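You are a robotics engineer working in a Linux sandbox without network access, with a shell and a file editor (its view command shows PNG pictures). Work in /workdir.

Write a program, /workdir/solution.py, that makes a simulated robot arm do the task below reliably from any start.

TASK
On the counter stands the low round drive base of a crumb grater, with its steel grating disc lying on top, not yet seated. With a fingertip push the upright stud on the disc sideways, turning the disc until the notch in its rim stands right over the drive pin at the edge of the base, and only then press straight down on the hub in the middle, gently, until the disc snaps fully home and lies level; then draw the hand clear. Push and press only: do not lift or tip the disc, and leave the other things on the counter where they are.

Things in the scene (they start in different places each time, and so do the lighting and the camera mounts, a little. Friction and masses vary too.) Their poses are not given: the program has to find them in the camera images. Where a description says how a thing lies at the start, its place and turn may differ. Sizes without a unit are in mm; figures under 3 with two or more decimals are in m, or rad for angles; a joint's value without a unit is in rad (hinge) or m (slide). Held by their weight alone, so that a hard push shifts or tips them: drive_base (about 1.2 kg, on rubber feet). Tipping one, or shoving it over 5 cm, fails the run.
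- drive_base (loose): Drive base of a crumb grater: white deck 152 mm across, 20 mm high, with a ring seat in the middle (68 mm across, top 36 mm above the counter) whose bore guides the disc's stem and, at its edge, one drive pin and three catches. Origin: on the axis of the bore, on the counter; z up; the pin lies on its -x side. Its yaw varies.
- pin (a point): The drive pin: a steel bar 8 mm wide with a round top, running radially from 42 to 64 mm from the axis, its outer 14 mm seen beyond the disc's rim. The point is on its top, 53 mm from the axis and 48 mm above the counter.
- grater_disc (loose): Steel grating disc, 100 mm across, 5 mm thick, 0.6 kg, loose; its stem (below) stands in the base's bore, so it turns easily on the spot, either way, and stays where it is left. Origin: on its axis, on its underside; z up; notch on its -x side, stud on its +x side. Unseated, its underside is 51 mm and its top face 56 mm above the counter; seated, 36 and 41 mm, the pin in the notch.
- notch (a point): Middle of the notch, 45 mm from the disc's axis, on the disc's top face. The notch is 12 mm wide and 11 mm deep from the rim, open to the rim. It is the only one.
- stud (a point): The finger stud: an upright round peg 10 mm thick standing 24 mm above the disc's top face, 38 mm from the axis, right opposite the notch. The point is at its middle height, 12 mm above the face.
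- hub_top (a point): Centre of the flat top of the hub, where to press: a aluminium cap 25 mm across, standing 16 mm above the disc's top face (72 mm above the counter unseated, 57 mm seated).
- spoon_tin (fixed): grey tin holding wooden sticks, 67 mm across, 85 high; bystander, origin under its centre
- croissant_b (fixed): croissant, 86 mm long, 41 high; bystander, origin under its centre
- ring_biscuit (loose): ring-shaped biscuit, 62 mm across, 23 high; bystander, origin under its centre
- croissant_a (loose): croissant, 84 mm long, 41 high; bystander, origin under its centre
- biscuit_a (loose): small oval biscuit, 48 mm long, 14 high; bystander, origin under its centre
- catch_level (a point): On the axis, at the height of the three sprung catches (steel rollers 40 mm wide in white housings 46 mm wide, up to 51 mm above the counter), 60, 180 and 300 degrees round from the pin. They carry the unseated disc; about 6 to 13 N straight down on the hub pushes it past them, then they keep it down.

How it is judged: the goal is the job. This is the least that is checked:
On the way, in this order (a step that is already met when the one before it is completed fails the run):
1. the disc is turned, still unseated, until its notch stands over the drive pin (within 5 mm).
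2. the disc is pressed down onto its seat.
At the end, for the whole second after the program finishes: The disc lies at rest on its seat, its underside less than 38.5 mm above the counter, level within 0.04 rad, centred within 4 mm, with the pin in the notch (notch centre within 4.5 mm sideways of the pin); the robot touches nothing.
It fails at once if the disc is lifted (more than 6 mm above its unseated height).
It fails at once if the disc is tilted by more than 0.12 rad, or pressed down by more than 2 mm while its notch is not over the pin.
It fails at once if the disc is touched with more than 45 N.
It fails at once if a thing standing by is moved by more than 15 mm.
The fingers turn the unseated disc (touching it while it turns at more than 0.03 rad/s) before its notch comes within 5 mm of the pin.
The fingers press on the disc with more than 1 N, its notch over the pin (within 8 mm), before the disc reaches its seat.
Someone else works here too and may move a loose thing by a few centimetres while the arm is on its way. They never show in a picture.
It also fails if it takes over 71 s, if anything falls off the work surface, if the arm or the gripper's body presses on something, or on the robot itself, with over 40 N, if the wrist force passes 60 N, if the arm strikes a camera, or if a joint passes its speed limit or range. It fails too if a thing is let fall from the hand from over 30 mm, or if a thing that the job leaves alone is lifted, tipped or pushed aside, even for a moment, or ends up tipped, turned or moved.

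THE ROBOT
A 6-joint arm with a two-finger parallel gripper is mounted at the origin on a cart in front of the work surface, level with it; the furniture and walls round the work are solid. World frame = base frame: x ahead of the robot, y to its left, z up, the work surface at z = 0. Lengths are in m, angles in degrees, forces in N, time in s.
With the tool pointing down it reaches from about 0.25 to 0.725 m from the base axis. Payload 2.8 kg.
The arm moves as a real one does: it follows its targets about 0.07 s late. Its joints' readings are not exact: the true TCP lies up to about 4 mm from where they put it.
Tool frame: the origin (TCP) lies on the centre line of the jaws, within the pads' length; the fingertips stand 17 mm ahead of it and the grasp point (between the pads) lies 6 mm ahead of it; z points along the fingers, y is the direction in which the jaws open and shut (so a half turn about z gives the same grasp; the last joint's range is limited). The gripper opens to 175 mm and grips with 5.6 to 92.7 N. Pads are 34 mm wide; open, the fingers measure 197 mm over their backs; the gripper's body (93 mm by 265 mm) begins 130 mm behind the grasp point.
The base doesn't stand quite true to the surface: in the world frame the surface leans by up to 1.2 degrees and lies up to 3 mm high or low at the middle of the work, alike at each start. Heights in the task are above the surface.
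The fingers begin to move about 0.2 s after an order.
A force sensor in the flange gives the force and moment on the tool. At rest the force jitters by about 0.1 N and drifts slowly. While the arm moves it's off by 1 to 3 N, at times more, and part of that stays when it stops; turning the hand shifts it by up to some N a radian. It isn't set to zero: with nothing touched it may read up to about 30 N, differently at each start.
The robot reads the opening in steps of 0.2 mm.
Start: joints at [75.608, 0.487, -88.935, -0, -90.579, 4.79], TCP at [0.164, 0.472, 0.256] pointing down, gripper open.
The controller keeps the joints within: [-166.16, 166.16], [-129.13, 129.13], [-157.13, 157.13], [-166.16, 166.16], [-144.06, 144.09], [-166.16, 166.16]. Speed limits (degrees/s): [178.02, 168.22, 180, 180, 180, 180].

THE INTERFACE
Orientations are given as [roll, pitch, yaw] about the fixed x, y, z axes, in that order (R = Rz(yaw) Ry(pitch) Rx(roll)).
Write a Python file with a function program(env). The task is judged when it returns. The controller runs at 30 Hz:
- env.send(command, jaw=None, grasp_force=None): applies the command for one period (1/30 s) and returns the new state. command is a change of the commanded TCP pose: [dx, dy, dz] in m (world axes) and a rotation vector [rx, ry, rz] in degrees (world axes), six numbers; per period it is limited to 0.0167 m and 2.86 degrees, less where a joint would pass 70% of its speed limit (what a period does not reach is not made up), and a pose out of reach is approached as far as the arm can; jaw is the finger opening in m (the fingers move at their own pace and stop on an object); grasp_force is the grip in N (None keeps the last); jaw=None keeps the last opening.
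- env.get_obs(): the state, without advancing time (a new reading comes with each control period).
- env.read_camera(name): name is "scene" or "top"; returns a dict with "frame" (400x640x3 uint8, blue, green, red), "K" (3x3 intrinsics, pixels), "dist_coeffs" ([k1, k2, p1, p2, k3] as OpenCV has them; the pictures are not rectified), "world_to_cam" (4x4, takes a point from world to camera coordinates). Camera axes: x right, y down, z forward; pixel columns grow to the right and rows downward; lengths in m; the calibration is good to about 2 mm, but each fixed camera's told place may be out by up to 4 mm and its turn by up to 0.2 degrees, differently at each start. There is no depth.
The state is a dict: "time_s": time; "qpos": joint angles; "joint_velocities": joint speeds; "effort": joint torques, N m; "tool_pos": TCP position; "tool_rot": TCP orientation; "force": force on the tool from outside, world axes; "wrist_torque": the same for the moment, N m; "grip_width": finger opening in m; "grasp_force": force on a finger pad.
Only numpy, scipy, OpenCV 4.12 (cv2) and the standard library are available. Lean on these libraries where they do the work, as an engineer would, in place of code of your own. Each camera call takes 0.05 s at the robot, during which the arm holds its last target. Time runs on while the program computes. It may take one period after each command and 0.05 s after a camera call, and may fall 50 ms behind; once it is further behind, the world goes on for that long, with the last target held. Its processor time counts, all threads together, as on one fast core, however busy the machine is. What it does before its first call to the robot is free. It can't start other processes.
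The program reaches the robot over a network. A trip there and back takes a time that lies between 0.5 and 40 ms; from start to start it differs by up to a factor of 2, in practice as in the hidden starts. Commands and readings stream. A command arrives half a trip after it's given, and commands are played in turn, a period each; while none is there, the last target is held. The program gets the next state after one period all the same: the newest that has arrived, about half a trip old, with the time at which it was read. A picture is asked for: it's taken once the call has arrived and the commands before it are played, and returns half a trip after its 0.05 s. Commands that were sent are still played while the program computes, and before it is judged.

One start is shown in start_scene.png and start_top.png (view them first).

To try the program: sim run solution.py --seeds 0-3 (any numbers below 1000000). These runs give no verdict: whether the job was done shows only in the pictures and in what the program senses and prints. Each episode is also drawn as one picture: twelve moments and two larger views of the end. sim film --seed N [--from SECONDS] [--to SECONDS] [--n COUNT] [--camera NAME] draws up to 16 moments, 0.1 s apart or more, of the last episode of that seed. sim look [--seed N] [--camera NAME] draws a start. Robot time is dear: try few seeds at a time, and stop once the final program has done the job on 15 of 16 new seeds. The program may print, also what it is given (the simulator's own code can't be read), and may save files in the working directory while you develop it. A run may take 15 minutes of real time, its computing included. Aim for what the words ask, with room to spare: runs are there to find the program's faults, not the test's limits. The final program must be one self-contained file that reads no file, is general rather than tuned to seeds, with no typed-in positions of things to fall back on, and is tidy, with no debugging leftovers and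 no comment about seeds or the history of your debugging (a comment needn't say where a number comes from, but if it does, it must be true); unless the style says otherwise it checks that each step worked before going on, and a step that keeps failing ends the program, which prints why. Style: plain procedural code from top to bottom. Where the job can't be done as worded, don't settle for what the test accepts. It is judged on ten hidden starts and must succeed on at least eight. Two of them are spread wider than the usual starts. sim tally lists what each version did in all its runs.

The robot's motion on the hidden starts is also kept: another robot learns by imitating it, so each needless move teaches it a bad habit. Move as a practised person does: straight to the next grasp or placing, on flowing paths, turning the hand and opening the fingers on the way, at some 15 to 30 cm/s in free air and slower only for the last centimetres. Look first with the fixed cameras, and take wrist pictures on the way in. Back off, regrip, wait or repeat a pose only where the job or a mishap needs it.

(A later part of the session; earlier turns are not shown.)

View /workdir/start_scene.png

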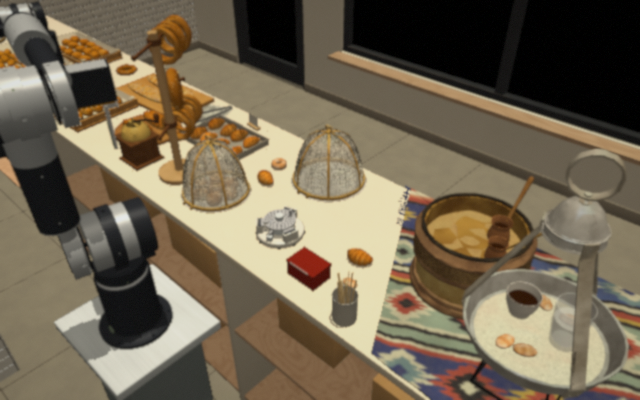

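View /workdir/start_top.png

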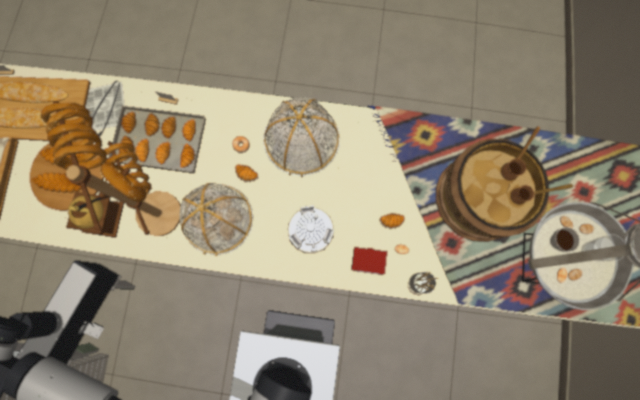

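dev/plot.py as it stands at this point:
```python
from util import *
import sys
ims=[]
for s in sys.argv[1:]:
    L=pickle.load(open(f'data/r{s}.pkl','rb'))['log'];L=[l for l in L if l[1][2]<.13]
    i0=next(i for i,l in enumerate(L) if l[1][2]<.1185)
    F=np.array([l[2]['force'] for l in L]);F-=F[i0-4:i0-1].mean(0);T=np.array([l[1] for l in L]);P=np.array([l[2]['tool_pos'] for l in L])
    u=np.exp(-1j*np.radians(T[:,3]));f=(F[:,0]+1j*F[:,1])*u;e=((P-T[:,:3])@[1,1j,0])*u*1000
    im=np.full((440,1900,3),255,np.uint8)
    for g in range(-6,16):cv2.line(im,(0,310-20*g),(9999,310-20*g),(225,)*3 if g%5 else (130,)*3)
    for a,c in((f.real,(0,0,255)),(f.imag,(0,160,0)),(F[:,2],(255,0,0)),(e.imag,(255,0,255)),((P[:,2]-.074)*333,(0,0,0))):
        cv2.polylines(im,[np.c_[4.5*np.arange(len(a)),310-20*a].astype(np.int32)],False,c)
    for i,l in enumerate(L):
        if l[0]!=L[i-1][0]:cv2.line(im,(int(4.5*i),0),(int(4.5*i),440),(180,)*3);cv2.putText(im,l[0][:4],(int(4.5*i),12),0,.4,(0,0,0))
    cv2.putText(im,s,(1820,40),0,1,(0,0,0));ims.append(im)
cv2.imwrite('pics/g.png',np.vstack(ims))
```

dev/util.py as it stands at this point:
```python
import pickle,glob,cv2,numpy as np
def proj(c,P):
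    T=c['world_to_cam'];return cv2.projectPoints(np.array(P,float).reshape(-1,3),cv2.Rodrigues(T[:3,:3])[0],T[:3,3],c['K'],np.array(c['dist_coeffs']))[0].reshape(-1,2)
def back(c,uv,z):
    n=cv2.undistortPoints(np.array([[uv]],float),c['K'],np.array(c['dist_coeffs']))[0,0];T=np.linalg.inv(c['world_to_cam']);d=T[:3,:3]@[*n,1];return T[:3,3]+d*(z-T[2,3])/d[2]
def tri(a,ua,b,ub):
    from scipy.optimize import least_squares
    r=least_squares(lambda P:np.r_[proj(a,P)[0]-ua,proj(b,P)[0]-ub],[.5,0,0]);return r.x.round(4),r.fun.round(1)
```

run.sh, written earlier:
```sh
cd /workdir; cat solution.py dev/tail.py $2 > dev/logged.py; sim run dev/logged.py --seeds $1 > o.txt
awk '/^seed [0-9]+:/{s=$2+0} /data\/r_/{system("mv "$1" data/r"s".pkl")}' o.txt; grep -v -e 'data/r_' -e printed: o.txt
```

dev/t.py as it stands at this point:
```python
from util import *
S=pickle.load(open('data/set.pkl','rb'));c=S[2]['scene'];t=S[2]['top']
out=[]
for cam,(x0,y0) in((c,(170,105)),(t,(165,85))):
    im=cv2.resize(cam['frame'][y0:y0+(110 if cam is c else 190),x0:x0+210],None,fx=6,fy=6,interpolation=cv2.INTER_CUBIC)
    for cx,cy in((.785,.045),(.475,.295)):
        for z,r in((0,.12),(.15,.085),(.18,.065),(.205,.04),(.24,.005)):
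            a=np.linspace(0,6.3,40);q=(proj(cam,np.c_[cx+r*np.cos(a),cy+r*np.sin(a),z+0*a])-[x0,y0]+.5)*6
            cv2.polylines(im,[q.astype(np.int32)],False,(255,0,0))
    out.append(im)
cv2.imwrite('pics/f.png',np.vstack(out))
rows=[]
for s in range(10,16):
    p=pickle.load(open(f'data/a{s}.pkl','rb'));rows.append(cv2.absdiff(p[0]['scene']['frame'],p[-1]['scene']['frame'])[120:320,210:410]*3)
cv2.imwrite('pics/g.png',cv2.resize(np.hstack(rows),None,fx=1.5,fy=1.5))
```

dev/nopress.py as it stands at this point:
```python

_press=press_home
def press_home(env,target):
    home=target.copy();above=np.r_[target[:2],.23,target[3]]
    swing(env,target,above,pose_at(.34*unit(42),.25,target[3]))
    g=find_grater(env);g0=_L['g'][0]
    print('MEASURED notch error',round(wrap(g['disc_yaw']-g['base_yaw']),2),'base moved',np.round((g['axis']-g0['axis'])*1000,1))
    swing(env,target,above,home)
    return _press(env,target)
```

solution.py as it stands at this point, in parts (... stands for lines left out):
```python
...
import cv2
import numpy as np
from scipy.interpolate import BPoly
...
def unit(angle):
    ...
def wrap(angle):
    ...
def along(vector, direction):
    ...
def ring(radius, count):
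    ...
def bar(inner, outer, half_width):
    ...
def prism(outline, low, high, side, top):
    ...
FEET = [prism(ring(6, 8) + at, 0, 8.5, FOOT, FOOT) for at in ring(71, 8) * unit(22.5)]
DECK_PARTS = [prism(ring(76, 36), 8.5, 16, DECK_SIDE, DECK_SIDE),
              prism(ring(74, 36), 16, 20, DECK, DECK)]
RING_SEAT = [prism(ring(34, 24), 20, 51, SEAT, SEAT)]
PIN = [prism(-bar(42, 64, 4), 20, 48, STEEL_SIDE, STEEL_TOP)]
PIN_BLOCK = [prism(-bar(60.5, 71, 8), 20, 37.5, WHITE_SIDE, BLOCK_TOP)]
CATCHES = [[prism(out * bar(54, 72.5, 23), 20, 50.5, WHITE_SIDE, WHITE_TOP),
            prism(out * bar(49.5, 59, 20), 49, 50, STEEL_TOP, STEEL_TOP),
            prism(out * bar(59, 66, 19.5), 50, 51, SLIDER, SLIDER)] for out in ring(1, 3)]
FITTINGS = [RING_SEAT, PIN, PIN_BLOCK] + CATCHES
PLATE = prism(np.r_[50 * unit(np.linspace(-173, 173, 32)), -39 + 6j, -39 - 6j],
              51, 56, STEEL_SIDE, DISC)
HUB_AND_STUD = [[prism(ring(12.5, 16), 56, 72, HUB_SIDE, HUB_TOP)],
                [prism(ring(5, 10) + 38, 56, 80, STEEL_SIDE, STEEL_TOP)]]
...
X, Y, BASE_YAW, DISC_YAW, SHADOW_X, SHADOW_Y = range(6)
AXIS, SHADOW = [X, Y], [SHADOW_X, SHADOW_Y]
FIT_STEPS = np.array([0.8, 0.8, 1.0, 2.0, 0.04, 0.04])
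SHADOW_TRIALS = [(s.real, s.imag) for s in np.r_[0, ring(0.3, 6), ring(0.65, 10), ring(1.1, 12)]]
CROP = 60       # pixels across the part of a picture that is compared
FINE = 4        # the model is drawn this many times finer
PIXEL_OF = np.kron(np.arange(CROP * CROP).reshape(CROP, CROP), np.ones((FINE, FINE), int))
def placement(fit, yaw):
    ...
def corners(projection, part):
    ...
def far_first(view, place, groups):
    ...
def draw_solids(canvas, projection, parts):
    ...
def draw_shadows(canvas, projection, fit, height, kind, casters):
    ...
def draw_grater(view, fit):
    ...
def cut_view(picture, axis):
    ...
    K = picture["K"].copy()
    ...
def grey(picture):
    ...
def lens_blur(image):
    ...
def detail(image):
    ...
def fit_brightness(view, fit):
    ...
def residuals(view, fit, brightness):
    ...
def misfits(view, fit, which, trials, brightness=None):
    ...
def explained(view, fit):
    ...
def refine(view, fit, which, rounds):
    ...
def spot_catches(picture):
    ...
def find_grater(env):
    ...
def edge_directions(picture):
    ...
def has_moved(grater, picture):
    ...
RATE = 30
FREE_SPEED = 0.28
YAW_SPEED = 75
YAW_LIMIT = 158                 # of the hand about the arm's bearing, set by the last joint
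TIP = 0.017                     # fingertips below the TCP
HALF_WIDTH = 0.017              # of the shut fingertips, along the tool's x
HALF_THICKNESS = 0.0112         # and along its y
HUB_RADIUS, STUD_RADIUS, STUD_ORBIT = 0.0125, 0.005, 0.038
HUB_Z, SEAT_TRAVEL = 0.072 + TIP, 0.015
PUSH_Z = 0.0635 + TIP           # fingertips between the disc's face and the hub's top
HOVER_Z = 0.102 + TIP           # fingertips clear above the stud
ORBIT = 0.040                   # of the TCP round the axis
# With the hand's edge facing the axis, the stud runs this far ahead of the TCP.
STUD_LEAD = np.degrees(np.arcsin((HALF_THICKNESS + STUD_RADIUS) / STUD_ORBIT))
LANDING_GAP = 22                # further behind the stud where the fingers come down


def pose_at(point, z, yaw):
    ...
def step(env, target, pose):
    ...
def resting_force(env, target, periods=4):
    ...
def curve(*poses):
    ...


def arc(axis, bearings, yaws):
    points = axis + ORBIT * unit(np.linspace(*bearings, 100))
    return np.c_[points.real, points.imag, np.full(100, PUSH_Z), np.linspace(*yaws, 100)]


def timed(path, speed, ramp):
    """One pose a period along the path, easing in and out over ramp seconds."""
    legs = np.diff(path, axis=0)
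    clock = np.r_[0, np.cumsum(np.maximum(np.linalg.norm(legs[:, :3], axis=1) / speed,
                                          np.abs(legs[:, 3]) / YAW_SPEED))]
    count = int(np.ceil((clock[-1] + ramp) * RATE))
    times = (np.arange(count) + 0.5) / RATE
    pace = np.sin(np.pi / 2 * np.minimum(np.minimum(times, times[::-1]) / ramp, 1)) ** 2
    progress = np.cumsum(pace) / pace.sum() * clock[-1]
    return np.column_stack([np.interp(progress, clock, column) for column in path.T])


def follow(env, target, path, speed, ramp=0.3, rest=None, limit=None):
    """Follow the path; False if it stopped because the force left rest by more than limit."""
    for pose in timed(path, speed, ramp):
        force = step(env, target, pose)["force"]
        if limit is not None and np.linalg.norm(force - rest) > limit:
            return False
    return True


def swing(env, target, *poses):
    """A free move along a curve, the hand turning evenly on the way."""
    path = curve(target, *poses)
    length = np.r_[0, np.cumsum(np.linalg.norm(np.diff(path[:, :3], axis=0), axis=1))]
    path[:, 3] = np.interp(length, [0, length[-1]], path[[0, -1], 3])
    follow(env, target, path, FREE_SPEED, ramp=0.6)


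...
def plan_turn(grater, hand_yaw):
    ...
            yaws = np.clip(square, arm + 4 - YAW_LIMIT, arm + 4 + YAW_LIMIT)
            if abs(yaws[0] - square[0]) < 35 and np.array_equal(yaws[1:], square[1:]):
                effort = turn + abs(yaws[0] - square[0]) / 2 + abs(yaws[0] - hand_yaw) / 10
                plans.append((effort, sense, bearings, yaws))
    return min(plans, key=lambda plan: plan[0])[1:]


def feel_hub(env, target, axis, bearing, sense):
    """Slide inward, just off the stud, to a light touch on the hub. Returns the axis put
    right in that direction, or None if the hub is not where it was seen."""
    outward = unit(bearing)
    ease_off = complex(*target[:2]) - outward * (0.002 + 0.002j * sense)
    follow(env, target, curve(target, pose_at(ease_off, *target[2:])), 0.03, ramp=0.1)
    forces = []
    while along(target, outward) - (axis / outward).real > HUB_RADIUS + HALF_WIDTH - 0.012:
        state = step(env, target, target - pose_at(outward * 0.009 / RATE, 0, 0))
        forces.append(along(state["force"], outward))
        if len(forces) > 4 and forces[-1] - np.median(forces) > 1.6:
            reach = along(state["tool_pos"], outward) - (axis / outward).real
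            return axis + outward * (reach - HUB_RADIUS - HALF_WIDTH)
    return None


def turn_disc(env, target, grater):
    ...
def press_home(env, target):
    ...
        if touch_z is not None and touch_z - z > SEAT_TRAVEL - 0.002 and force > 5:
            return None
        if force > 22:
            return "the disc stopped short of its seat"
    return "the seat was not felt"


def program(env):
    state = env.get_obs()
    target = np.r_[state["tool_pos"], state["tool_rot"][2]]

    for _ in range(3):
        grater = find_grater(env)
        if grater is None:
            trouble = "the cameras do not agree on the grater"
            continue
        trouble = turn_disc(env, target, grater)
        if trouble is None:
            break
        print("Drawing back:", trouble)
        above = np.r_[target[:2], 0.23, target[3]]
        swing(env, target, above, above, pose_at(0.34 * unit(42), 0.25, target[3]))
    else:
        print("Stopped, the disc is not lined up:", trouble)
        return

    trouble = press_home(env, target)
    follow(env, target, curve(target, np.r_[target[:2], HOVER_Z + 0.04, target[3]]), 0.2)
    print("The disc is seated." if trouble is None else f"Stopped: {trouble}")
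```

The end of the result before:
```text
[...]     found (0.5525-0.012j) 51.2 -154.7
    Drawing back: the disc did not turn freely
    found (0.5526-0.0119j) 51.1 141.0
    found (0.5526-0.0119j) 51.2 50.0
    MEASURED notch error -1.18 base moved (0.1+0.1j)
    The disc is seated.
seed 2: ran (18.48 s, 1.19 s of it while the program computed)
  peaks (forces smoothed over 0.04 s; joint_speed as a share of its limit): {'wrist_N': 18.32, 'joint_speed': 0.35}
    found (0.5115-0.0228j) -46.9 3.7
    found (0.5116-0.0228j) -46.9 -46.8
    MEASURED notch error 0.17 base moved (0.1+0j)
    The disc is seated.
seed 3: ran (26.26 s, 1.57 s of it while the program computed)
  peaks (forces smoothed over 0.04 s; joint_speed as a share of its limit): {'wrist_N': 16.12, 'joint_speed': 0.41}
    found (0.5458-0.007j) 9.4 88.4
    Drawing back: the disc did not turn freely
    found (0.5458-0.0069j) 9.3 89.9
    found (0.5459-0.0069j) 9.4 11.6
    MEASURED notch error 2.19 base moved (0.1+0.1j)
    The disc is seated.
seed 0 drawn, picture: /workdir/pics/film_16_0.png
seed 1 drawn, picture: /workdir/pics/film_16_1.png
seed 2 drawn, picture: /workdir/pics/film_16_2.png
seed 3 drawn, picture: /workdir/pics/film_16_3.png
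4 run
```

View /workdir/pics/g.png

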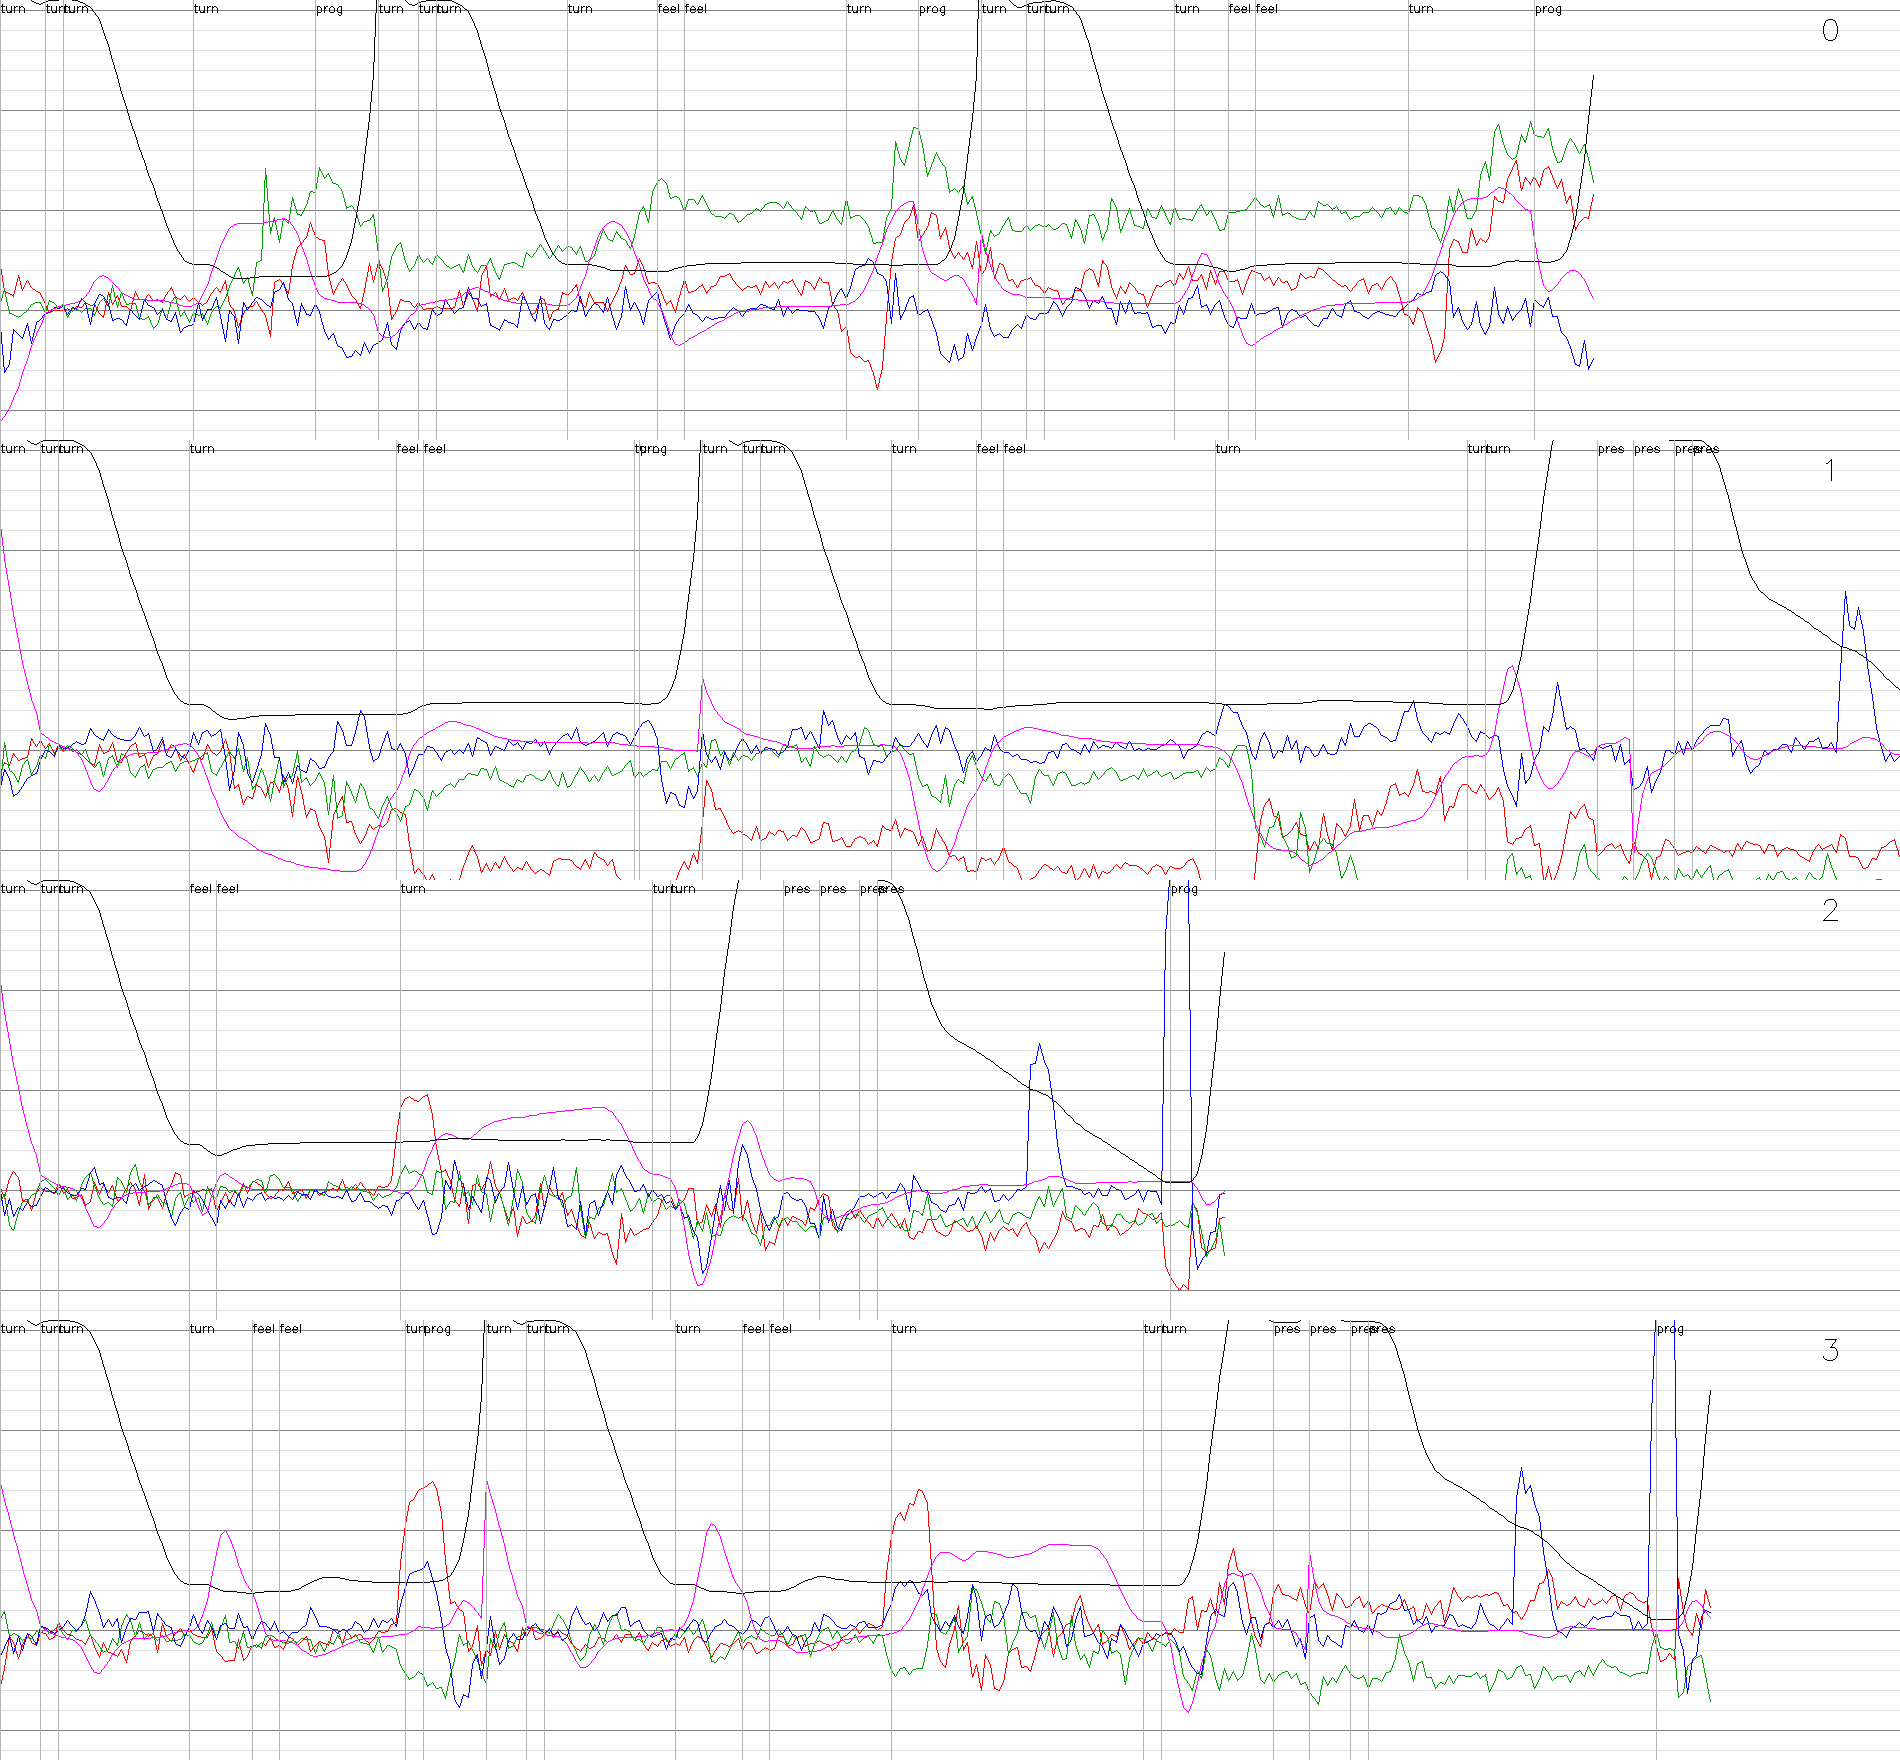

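```bash
cd /workdir; python3 - <<'E'
s=open('solution.py').read()
a=s.index('def timed(');b=s.index('def swing(')
s=s[:a]+'''def timed(path, speed, ramp):
    """One pose a period along the path, corners rounded, easing in and out over ramp seconds."""
    legs = np.diff(path, axis=0)
    clock = np.r_[0, np.cumsum(np.maximum(np.linalg.norm(legs[:, :3], axis=1) / speed,
                                          np.abs(legs[:, 3]) / YAW_SPEED))]
    window = np.hanning(round(ramp * RATE) + 2)[1:-1]
    times = np.arange(2 - len(window), clock[-1] * RATE + len(window)) / RATE
    return np.column_stack([np.convolve(np.interp(times, clock, column), window / window.sum(),
                                        "valid") for column in path.T])


def follow(env, target, path, speed, ramp=0.35):
    """Follow the path; False if a knock stopped it. A knock is a sudden change of force,
    as the sensor's zero wanders while the hand turns."""
    forces = []
    for pose in timed(path, speed, ramp):
        landing = pose[3] == target[3] and pose[2] < target[2] < HOVER_Z - 0.012
        forces.append(step(env, target, pose)["force"])
        if np.linalg.norm(forces[-1] - np.median(forces[-15:], axis=0)) > (4 if landing else 12):
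            return False
    return True


'''+s[b:]
s=s.replace("landing = pose[3] == target[3] and pose[2] < target[2] < HOVER_Z - 0.012","landing = PUSH_Z + 0.001 < pose[2] < target[2] < HOVER_Z - 0.012")
s=s.replace("    follow(env, target, path, FREE_SPEED, ramp=0.6)","    return follow(env, target, path, FREE_SPEED, ramp=0.65)")
s=s.replace("ORBIT = 0.040 ","ORBIT = 0.039 ")
a=s.index('def feel_hub(');b=s.index('def program(')
s=s[:a]+'''def feel_hub(env, target, axis, bearing):
    """Slide inward to a light touch on the hub. Returns the axis put right in that
    direction, or None if the hub is not where it was seen."""
    outward = unit(bearing)
    expected = (axis / outward).real + HUB_RADIUS + HALF_WIDTH
    forces = []
    while along(target, outward) > expected - 0.012:
        state = step(env, target, target - pose_at(outward * 0.010 / RATE, 0, 0))
        forces.append(along(state["force"], outward))
        if len(forces) > 4 and forces[-1] - np.median(forces[-15:]) > 2:
            step(env, target, target + pose_at(outward * 0.002, 0, 0))
            return axis + outward * (along(state["tool_pos"], outward) - expected)
    return None


def finish_push(env, target, forward):
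    """The arm stops a little short of its target: creep on until its reading is there."""
    goal = along(target, forward)
    for period in range(15):
        creep = 0.0001 if period > 2 else 0
        state = step(env, target, target + pose_at(forward * creep, 0, 0))
        if along(state["tool_pos"], forward) > goal - 0.00025:
            return True
    return False


def turn_disc(env, target, grater):
    """Push the stud round until the notch is over the pin, and end above the hub.
    Returns what went wrong, or None."""
    axis = grater["axis"]
    sense, bearings, yaws = plan_turn(grater, target[3])
    landing = axis + ORBIT * unit(bearings[0])

    # Come in from the robot's side of the counter, away from the tall things on it.
    if not swing(env, target, pose_at(0.27 * unit(18), 0.25, yaws[0]),
                 pose_at(0.9 * landing, 0.19, yaws[0]), pose_at(landing, HOVER_Z, yaws[0])):
        return "the hand met something on the way"
    if has_moved(grater, env.read_camera("scene")):
        return "the grater was moved"

    if not follow(env, target, np.vstack([target, arc(axis, bearings[:2], yaws[:2])]), 0.06):
        return "the fingers were blocked at the disc"
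    axis = feel_hub(env, target, axis, bearings[1])
    if axis is None:
        return "the hub was not felt where it was seen"

    # The last quarter turn spirals out from the hub.
    path = arc(axis, bearings[1:], yaws[1:])
    path += np.outer(np.linspace(1, 0, len(path)) ** 6, target - path[0])
    forward = 1j * sense * unit(bearings[2])
    if not (follow(env, target, path, 0.05, ramp=0.5) and finish_push(env, target, forward)):
        return "the disc did not turn freely"

    off_stud = complex(*target[:2]) - 0.008 * forward
    if not follow(env, target, curve(target, pose_at(off_stud, PUSH_Z, yaws[2]),
                                     pose_at(off_stud, HOVER_Z, yaws[2]),
                                     pose_at(off_stud, HOVER_Z + 0.005, yaws[2]),
                                     pose_at(axis, HOVER_Z, yaws[2])), 0.15):
        return "the fingers met something on the way to the hub"
    picture = env.read_camera("scene")
    if has_moved(grater, picture):
        return "the grater shifted during the turn"
    return None


def press_home(env, target):
    """Press straight down on the hub, slowing as it nears the hub and again the seat.
    Returns what went wrong, or None."""
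    forces = []
    touch_z = None
    speed = 0
    while target[2] > HUB_Z - SEAT_TRAVEL - 0.014:
        if touch_z is None:
            speed = min(speed + 0.012, np.clip(6 * (target[2] - HUB_Z - 0.002), 0.015, 0.08))
        else:
            speed = np.clip(8 * (target[2] - touch_z + SEAT_TRAVEL), 0.005, 0.018)
        state = step(env, target, target - [0, 0, speed / RATE, 0])
        z = state["tool_pos"][2]
        if touch_z is None:
            forces.append(state["force"][2])
        force = state["force"][2] - np.median(forces[-12:])
        if touch_z is None and force > 3 and z < HUB_Z + 0.009:
            touch_z = z
        if touch_z is not None and touch_z - z > SEAT_TRAVEL - 0.002 and force > 4:
            return None
        if force > 22:
            return "the disc stopped short of its seat"
    return "the seat was not felt"


'''+s[b:]
open('solution.py','w').write(s)
E
sed -i "s/g0=_L\['g'\]\[0\]/g0=_L['g'][-2]/" dev/nopress.py
bash dev/run.sh 0,3,14,20,29,41 dev/nopress.py; python3 dev/plot.py 0 14 29 41
cat > dev/chk.py <<'E'
import sys;sys.path.insert(0,'.')
from util import *
import solution as s
np.set_printoptions(suppress=True,linewidth=200,precision=1)
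ims=[]
for k in sys.argv[1:]:
    L=pickle.load(open(f'data/r{k}.pkl','rb'));g=L['g'][0];P=L['pics']
    own=[P[i][2] for i in range(1,len(P)) if P[i][0]=='scene' and P[i-1][0]=='scene']
    for p,t in((own[0],g['disc_yaw']),(own[-1],g['base_yaw'])):
        f=g['fit'].copy();f[3]=t;v=s.cut_view(p,f[:2]);A=np.arange(-180,180,3)
        c=s.misfits(v,f,3,t+A,s.fit_brightness(v,f));c-=c[60]
        print(k,round(t),'best',A[c.argmin()],round(c.min()),'far',round(c[abs(A)>12].min()),c[55:66])
        ims.append(cv2.resize(v['grey'],None,fx=5,fy=5,interpolation=cv2.INTER_CUBIC))
ims=ims[1::2];ims+=[ims[0]*0]*(-len(ims)%6)
cv2.imwrite('pics/f.png',np.uint8(np.vstack([np.hstack(ims[i:i+6]) for i in range(0,len(ims),6)]).clip(0,255)))
E
python3 dev/chk.py 0 1 2 3 14 20 29 41
```

View /workdir/pics/g.png

View /workdir/pics/f.png

```text
seed 0: ran (18.66 s, 1.09 s of it while the program computed)
  peaks (forces smoothed over 0.04 s; joint_speed as a share of its limit): {'wrist_N': 6.39, 'joint_speed': 0.45}
    found (0.5983-0.0465j) -55.4 -169.8
    found (0.5983-0.0464j) -55.4 -53.1
    MEASURED notch error 2.29 base moved (-0+0j)
    The disc is seated.
seed 3: ran (17.68 s, 1.36 s of it while the program computed)
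  peaks (forces smoothed over 0.04 s; joint_speed as a share of its limit): {'wrist_N': 7.2, 'joint_speed': 0.42}
    found (0.5458-0.007j) 9.4 88.4
    found (0.5458-0.0069j) 9.4 8.1
    MEASURED notch error -1.27 base moved 0.1j
    The disc is seated.
seed 14: ran (17.14 s, 0.89 s of it while the program computed)
  peaks (forces smoothed over 0.04 s; joint_speed as a share of its limit): {'wrist_N': 5.62, 'joint_speed': 0.43}
    found (0.4812+0.0429j) 41.5 -76.2
    found (0.4812+0.043j) 41.6 42.4
    MEASURED notch error 0.77 base moved (0.1+0.1j)
    The disc is seated.
seed 20: ran (17.53 s, 1.26 s of it while the program computed)
  peaks (forces smoothed over 0.04 s; joint_speed as a share of its limit): {'wrist_N': 7.56, 'joint_speed': 0.42}
    found (0.5361+0.0168j) 3.0 -39.1
    found (0.5362+0.017j) 3.1 5.1
    MEASURED notch error 2.01 base moved (0.1+0.2j)
    The disc is seated.
seed 29: ran (17.81 s, 1.32 s of it while the program computed)
  peaks (forces smoothed over 0.04 s; joint_speed as a share of its limit): {'wrist_N': 6.57, 'joint_speed': 0.51}
    found (0.5198+0.0607j) -26.8 116.8
    found (0.5198+0.061j) -26.9 -25.7
    MEASURED notch error 1.27 base moved (0.1+0.3j)
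    The disc is seated.
seed 41: ran (18.77 s, 1.18 s of it while the program computed)
  peaks (forces smoothed over 0.04 s; joint_speed as a share of its limit): {'wrist_N': 5.63, 'joint_speed': 0.45}
    found (0.5384+0.0668j) 37.3 -111.3
    found (0.5384+0.0669j) 37.3 38.9
    MEASURED notch error 1.58 base moved 0j
    The disc is seated.
seed 0 drawn, picture: /workdir/pics/film_22_0.png
seed 3 drawn, picture: /workdir/pics/film_22_3.png
seed 14 drawn, picture: /workdir/pics/film_22_14.png
seed 20 drawn, picture: /workdir/pics/film_22_20.png
seed 29 drawn, picture: /workdir/pics/film_22_29.png
seed 41 drawn, picture: /workdir/pics/film_22_41.png
6 run
0 -170 best 108 -10 far -10 [23.3 17.  21.1  8.6  8.   0.   4.   7.5 21.  29.  38.7]
0 -55 best 60 -29 far -29 [31.8 21.2 14.2  5.7  0.4  0.   8.  11.5 18.8 22.2 26.5]
1 -155 best 165 -56 far -56 [41.  41.3 50.7 17.6 22.1  0.  -5.5 -4.6 -4.7 -0.9  2.6]
1 51 best 93 -34 far -34 [ 21.9  20.6  18.6  21.7   9.1   0.  -10.1 -12.6  -6.6   1.   13.2]
2 4 best -123 -16 far -16 [107.9  79.2  50.3  29.8  -3.    0.   30.4  63.4  83.1 117.3 140.9]
2 -47 best -69 -191 far -191 [36.8 37.7 26.5 16.2  8.1  0.   1.9  8.4 17.4 25.3 41. ]
3 88 best -93 -77 far -77 [ 1.9 -3.1 14.1  4.6 12.5  0.  10.1 -8.7  2.1 -5.1  0.2]
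3 9 best 39 -51 far -51 [31.6 27.5 14.9  3.7 -4.7  0.   1.7  8.4 -4.6 -0.7  4.1]
14 -76 best 117 -11 far -11 [87.2 65.2 61.7 31.6 23.6  0.   2.3  3.5 22.9 44.7 51.2]
14 42 best 0 0 far 15 [30.5 33.9 27.2 18.6 14.7  0.  11.4 15.1 21.6 23.1 21.4]
20 -39 best -6 -11 far -6 [ 14.3   3.5  -1.3 -10.5 -10.3   0.   14.3  20.2  29.7  30.4  30.2]
20 3 best 0 0 far 37 [90.8 74.9 56.3 30.2 13.8  0.   5.7 16.6 30.6 44.7 53.7]
29 117 best 0 0 far 3 [12.3  4.   6.9  4.3  8.3  0.   8.3  4.6  3.5  8.6 14.7]
29 -27 best 87 -10 far -10 [38.9 24.5 16.1  5.5 -3.5  0.  -4.1 -4.9  8.8 10.9 19.8]
41 -111 best -147 -4 far -4 [ 55.5  60.8  35.3  17.5   0.1   0.   12.9  32.4  66.1  81.2 112.5]
41 37 best 3 -7 far 8 [30.2 26.  27.2 16.3 17.9  0.  -7.1 -5.7  3.3  5.3 11.8]
```

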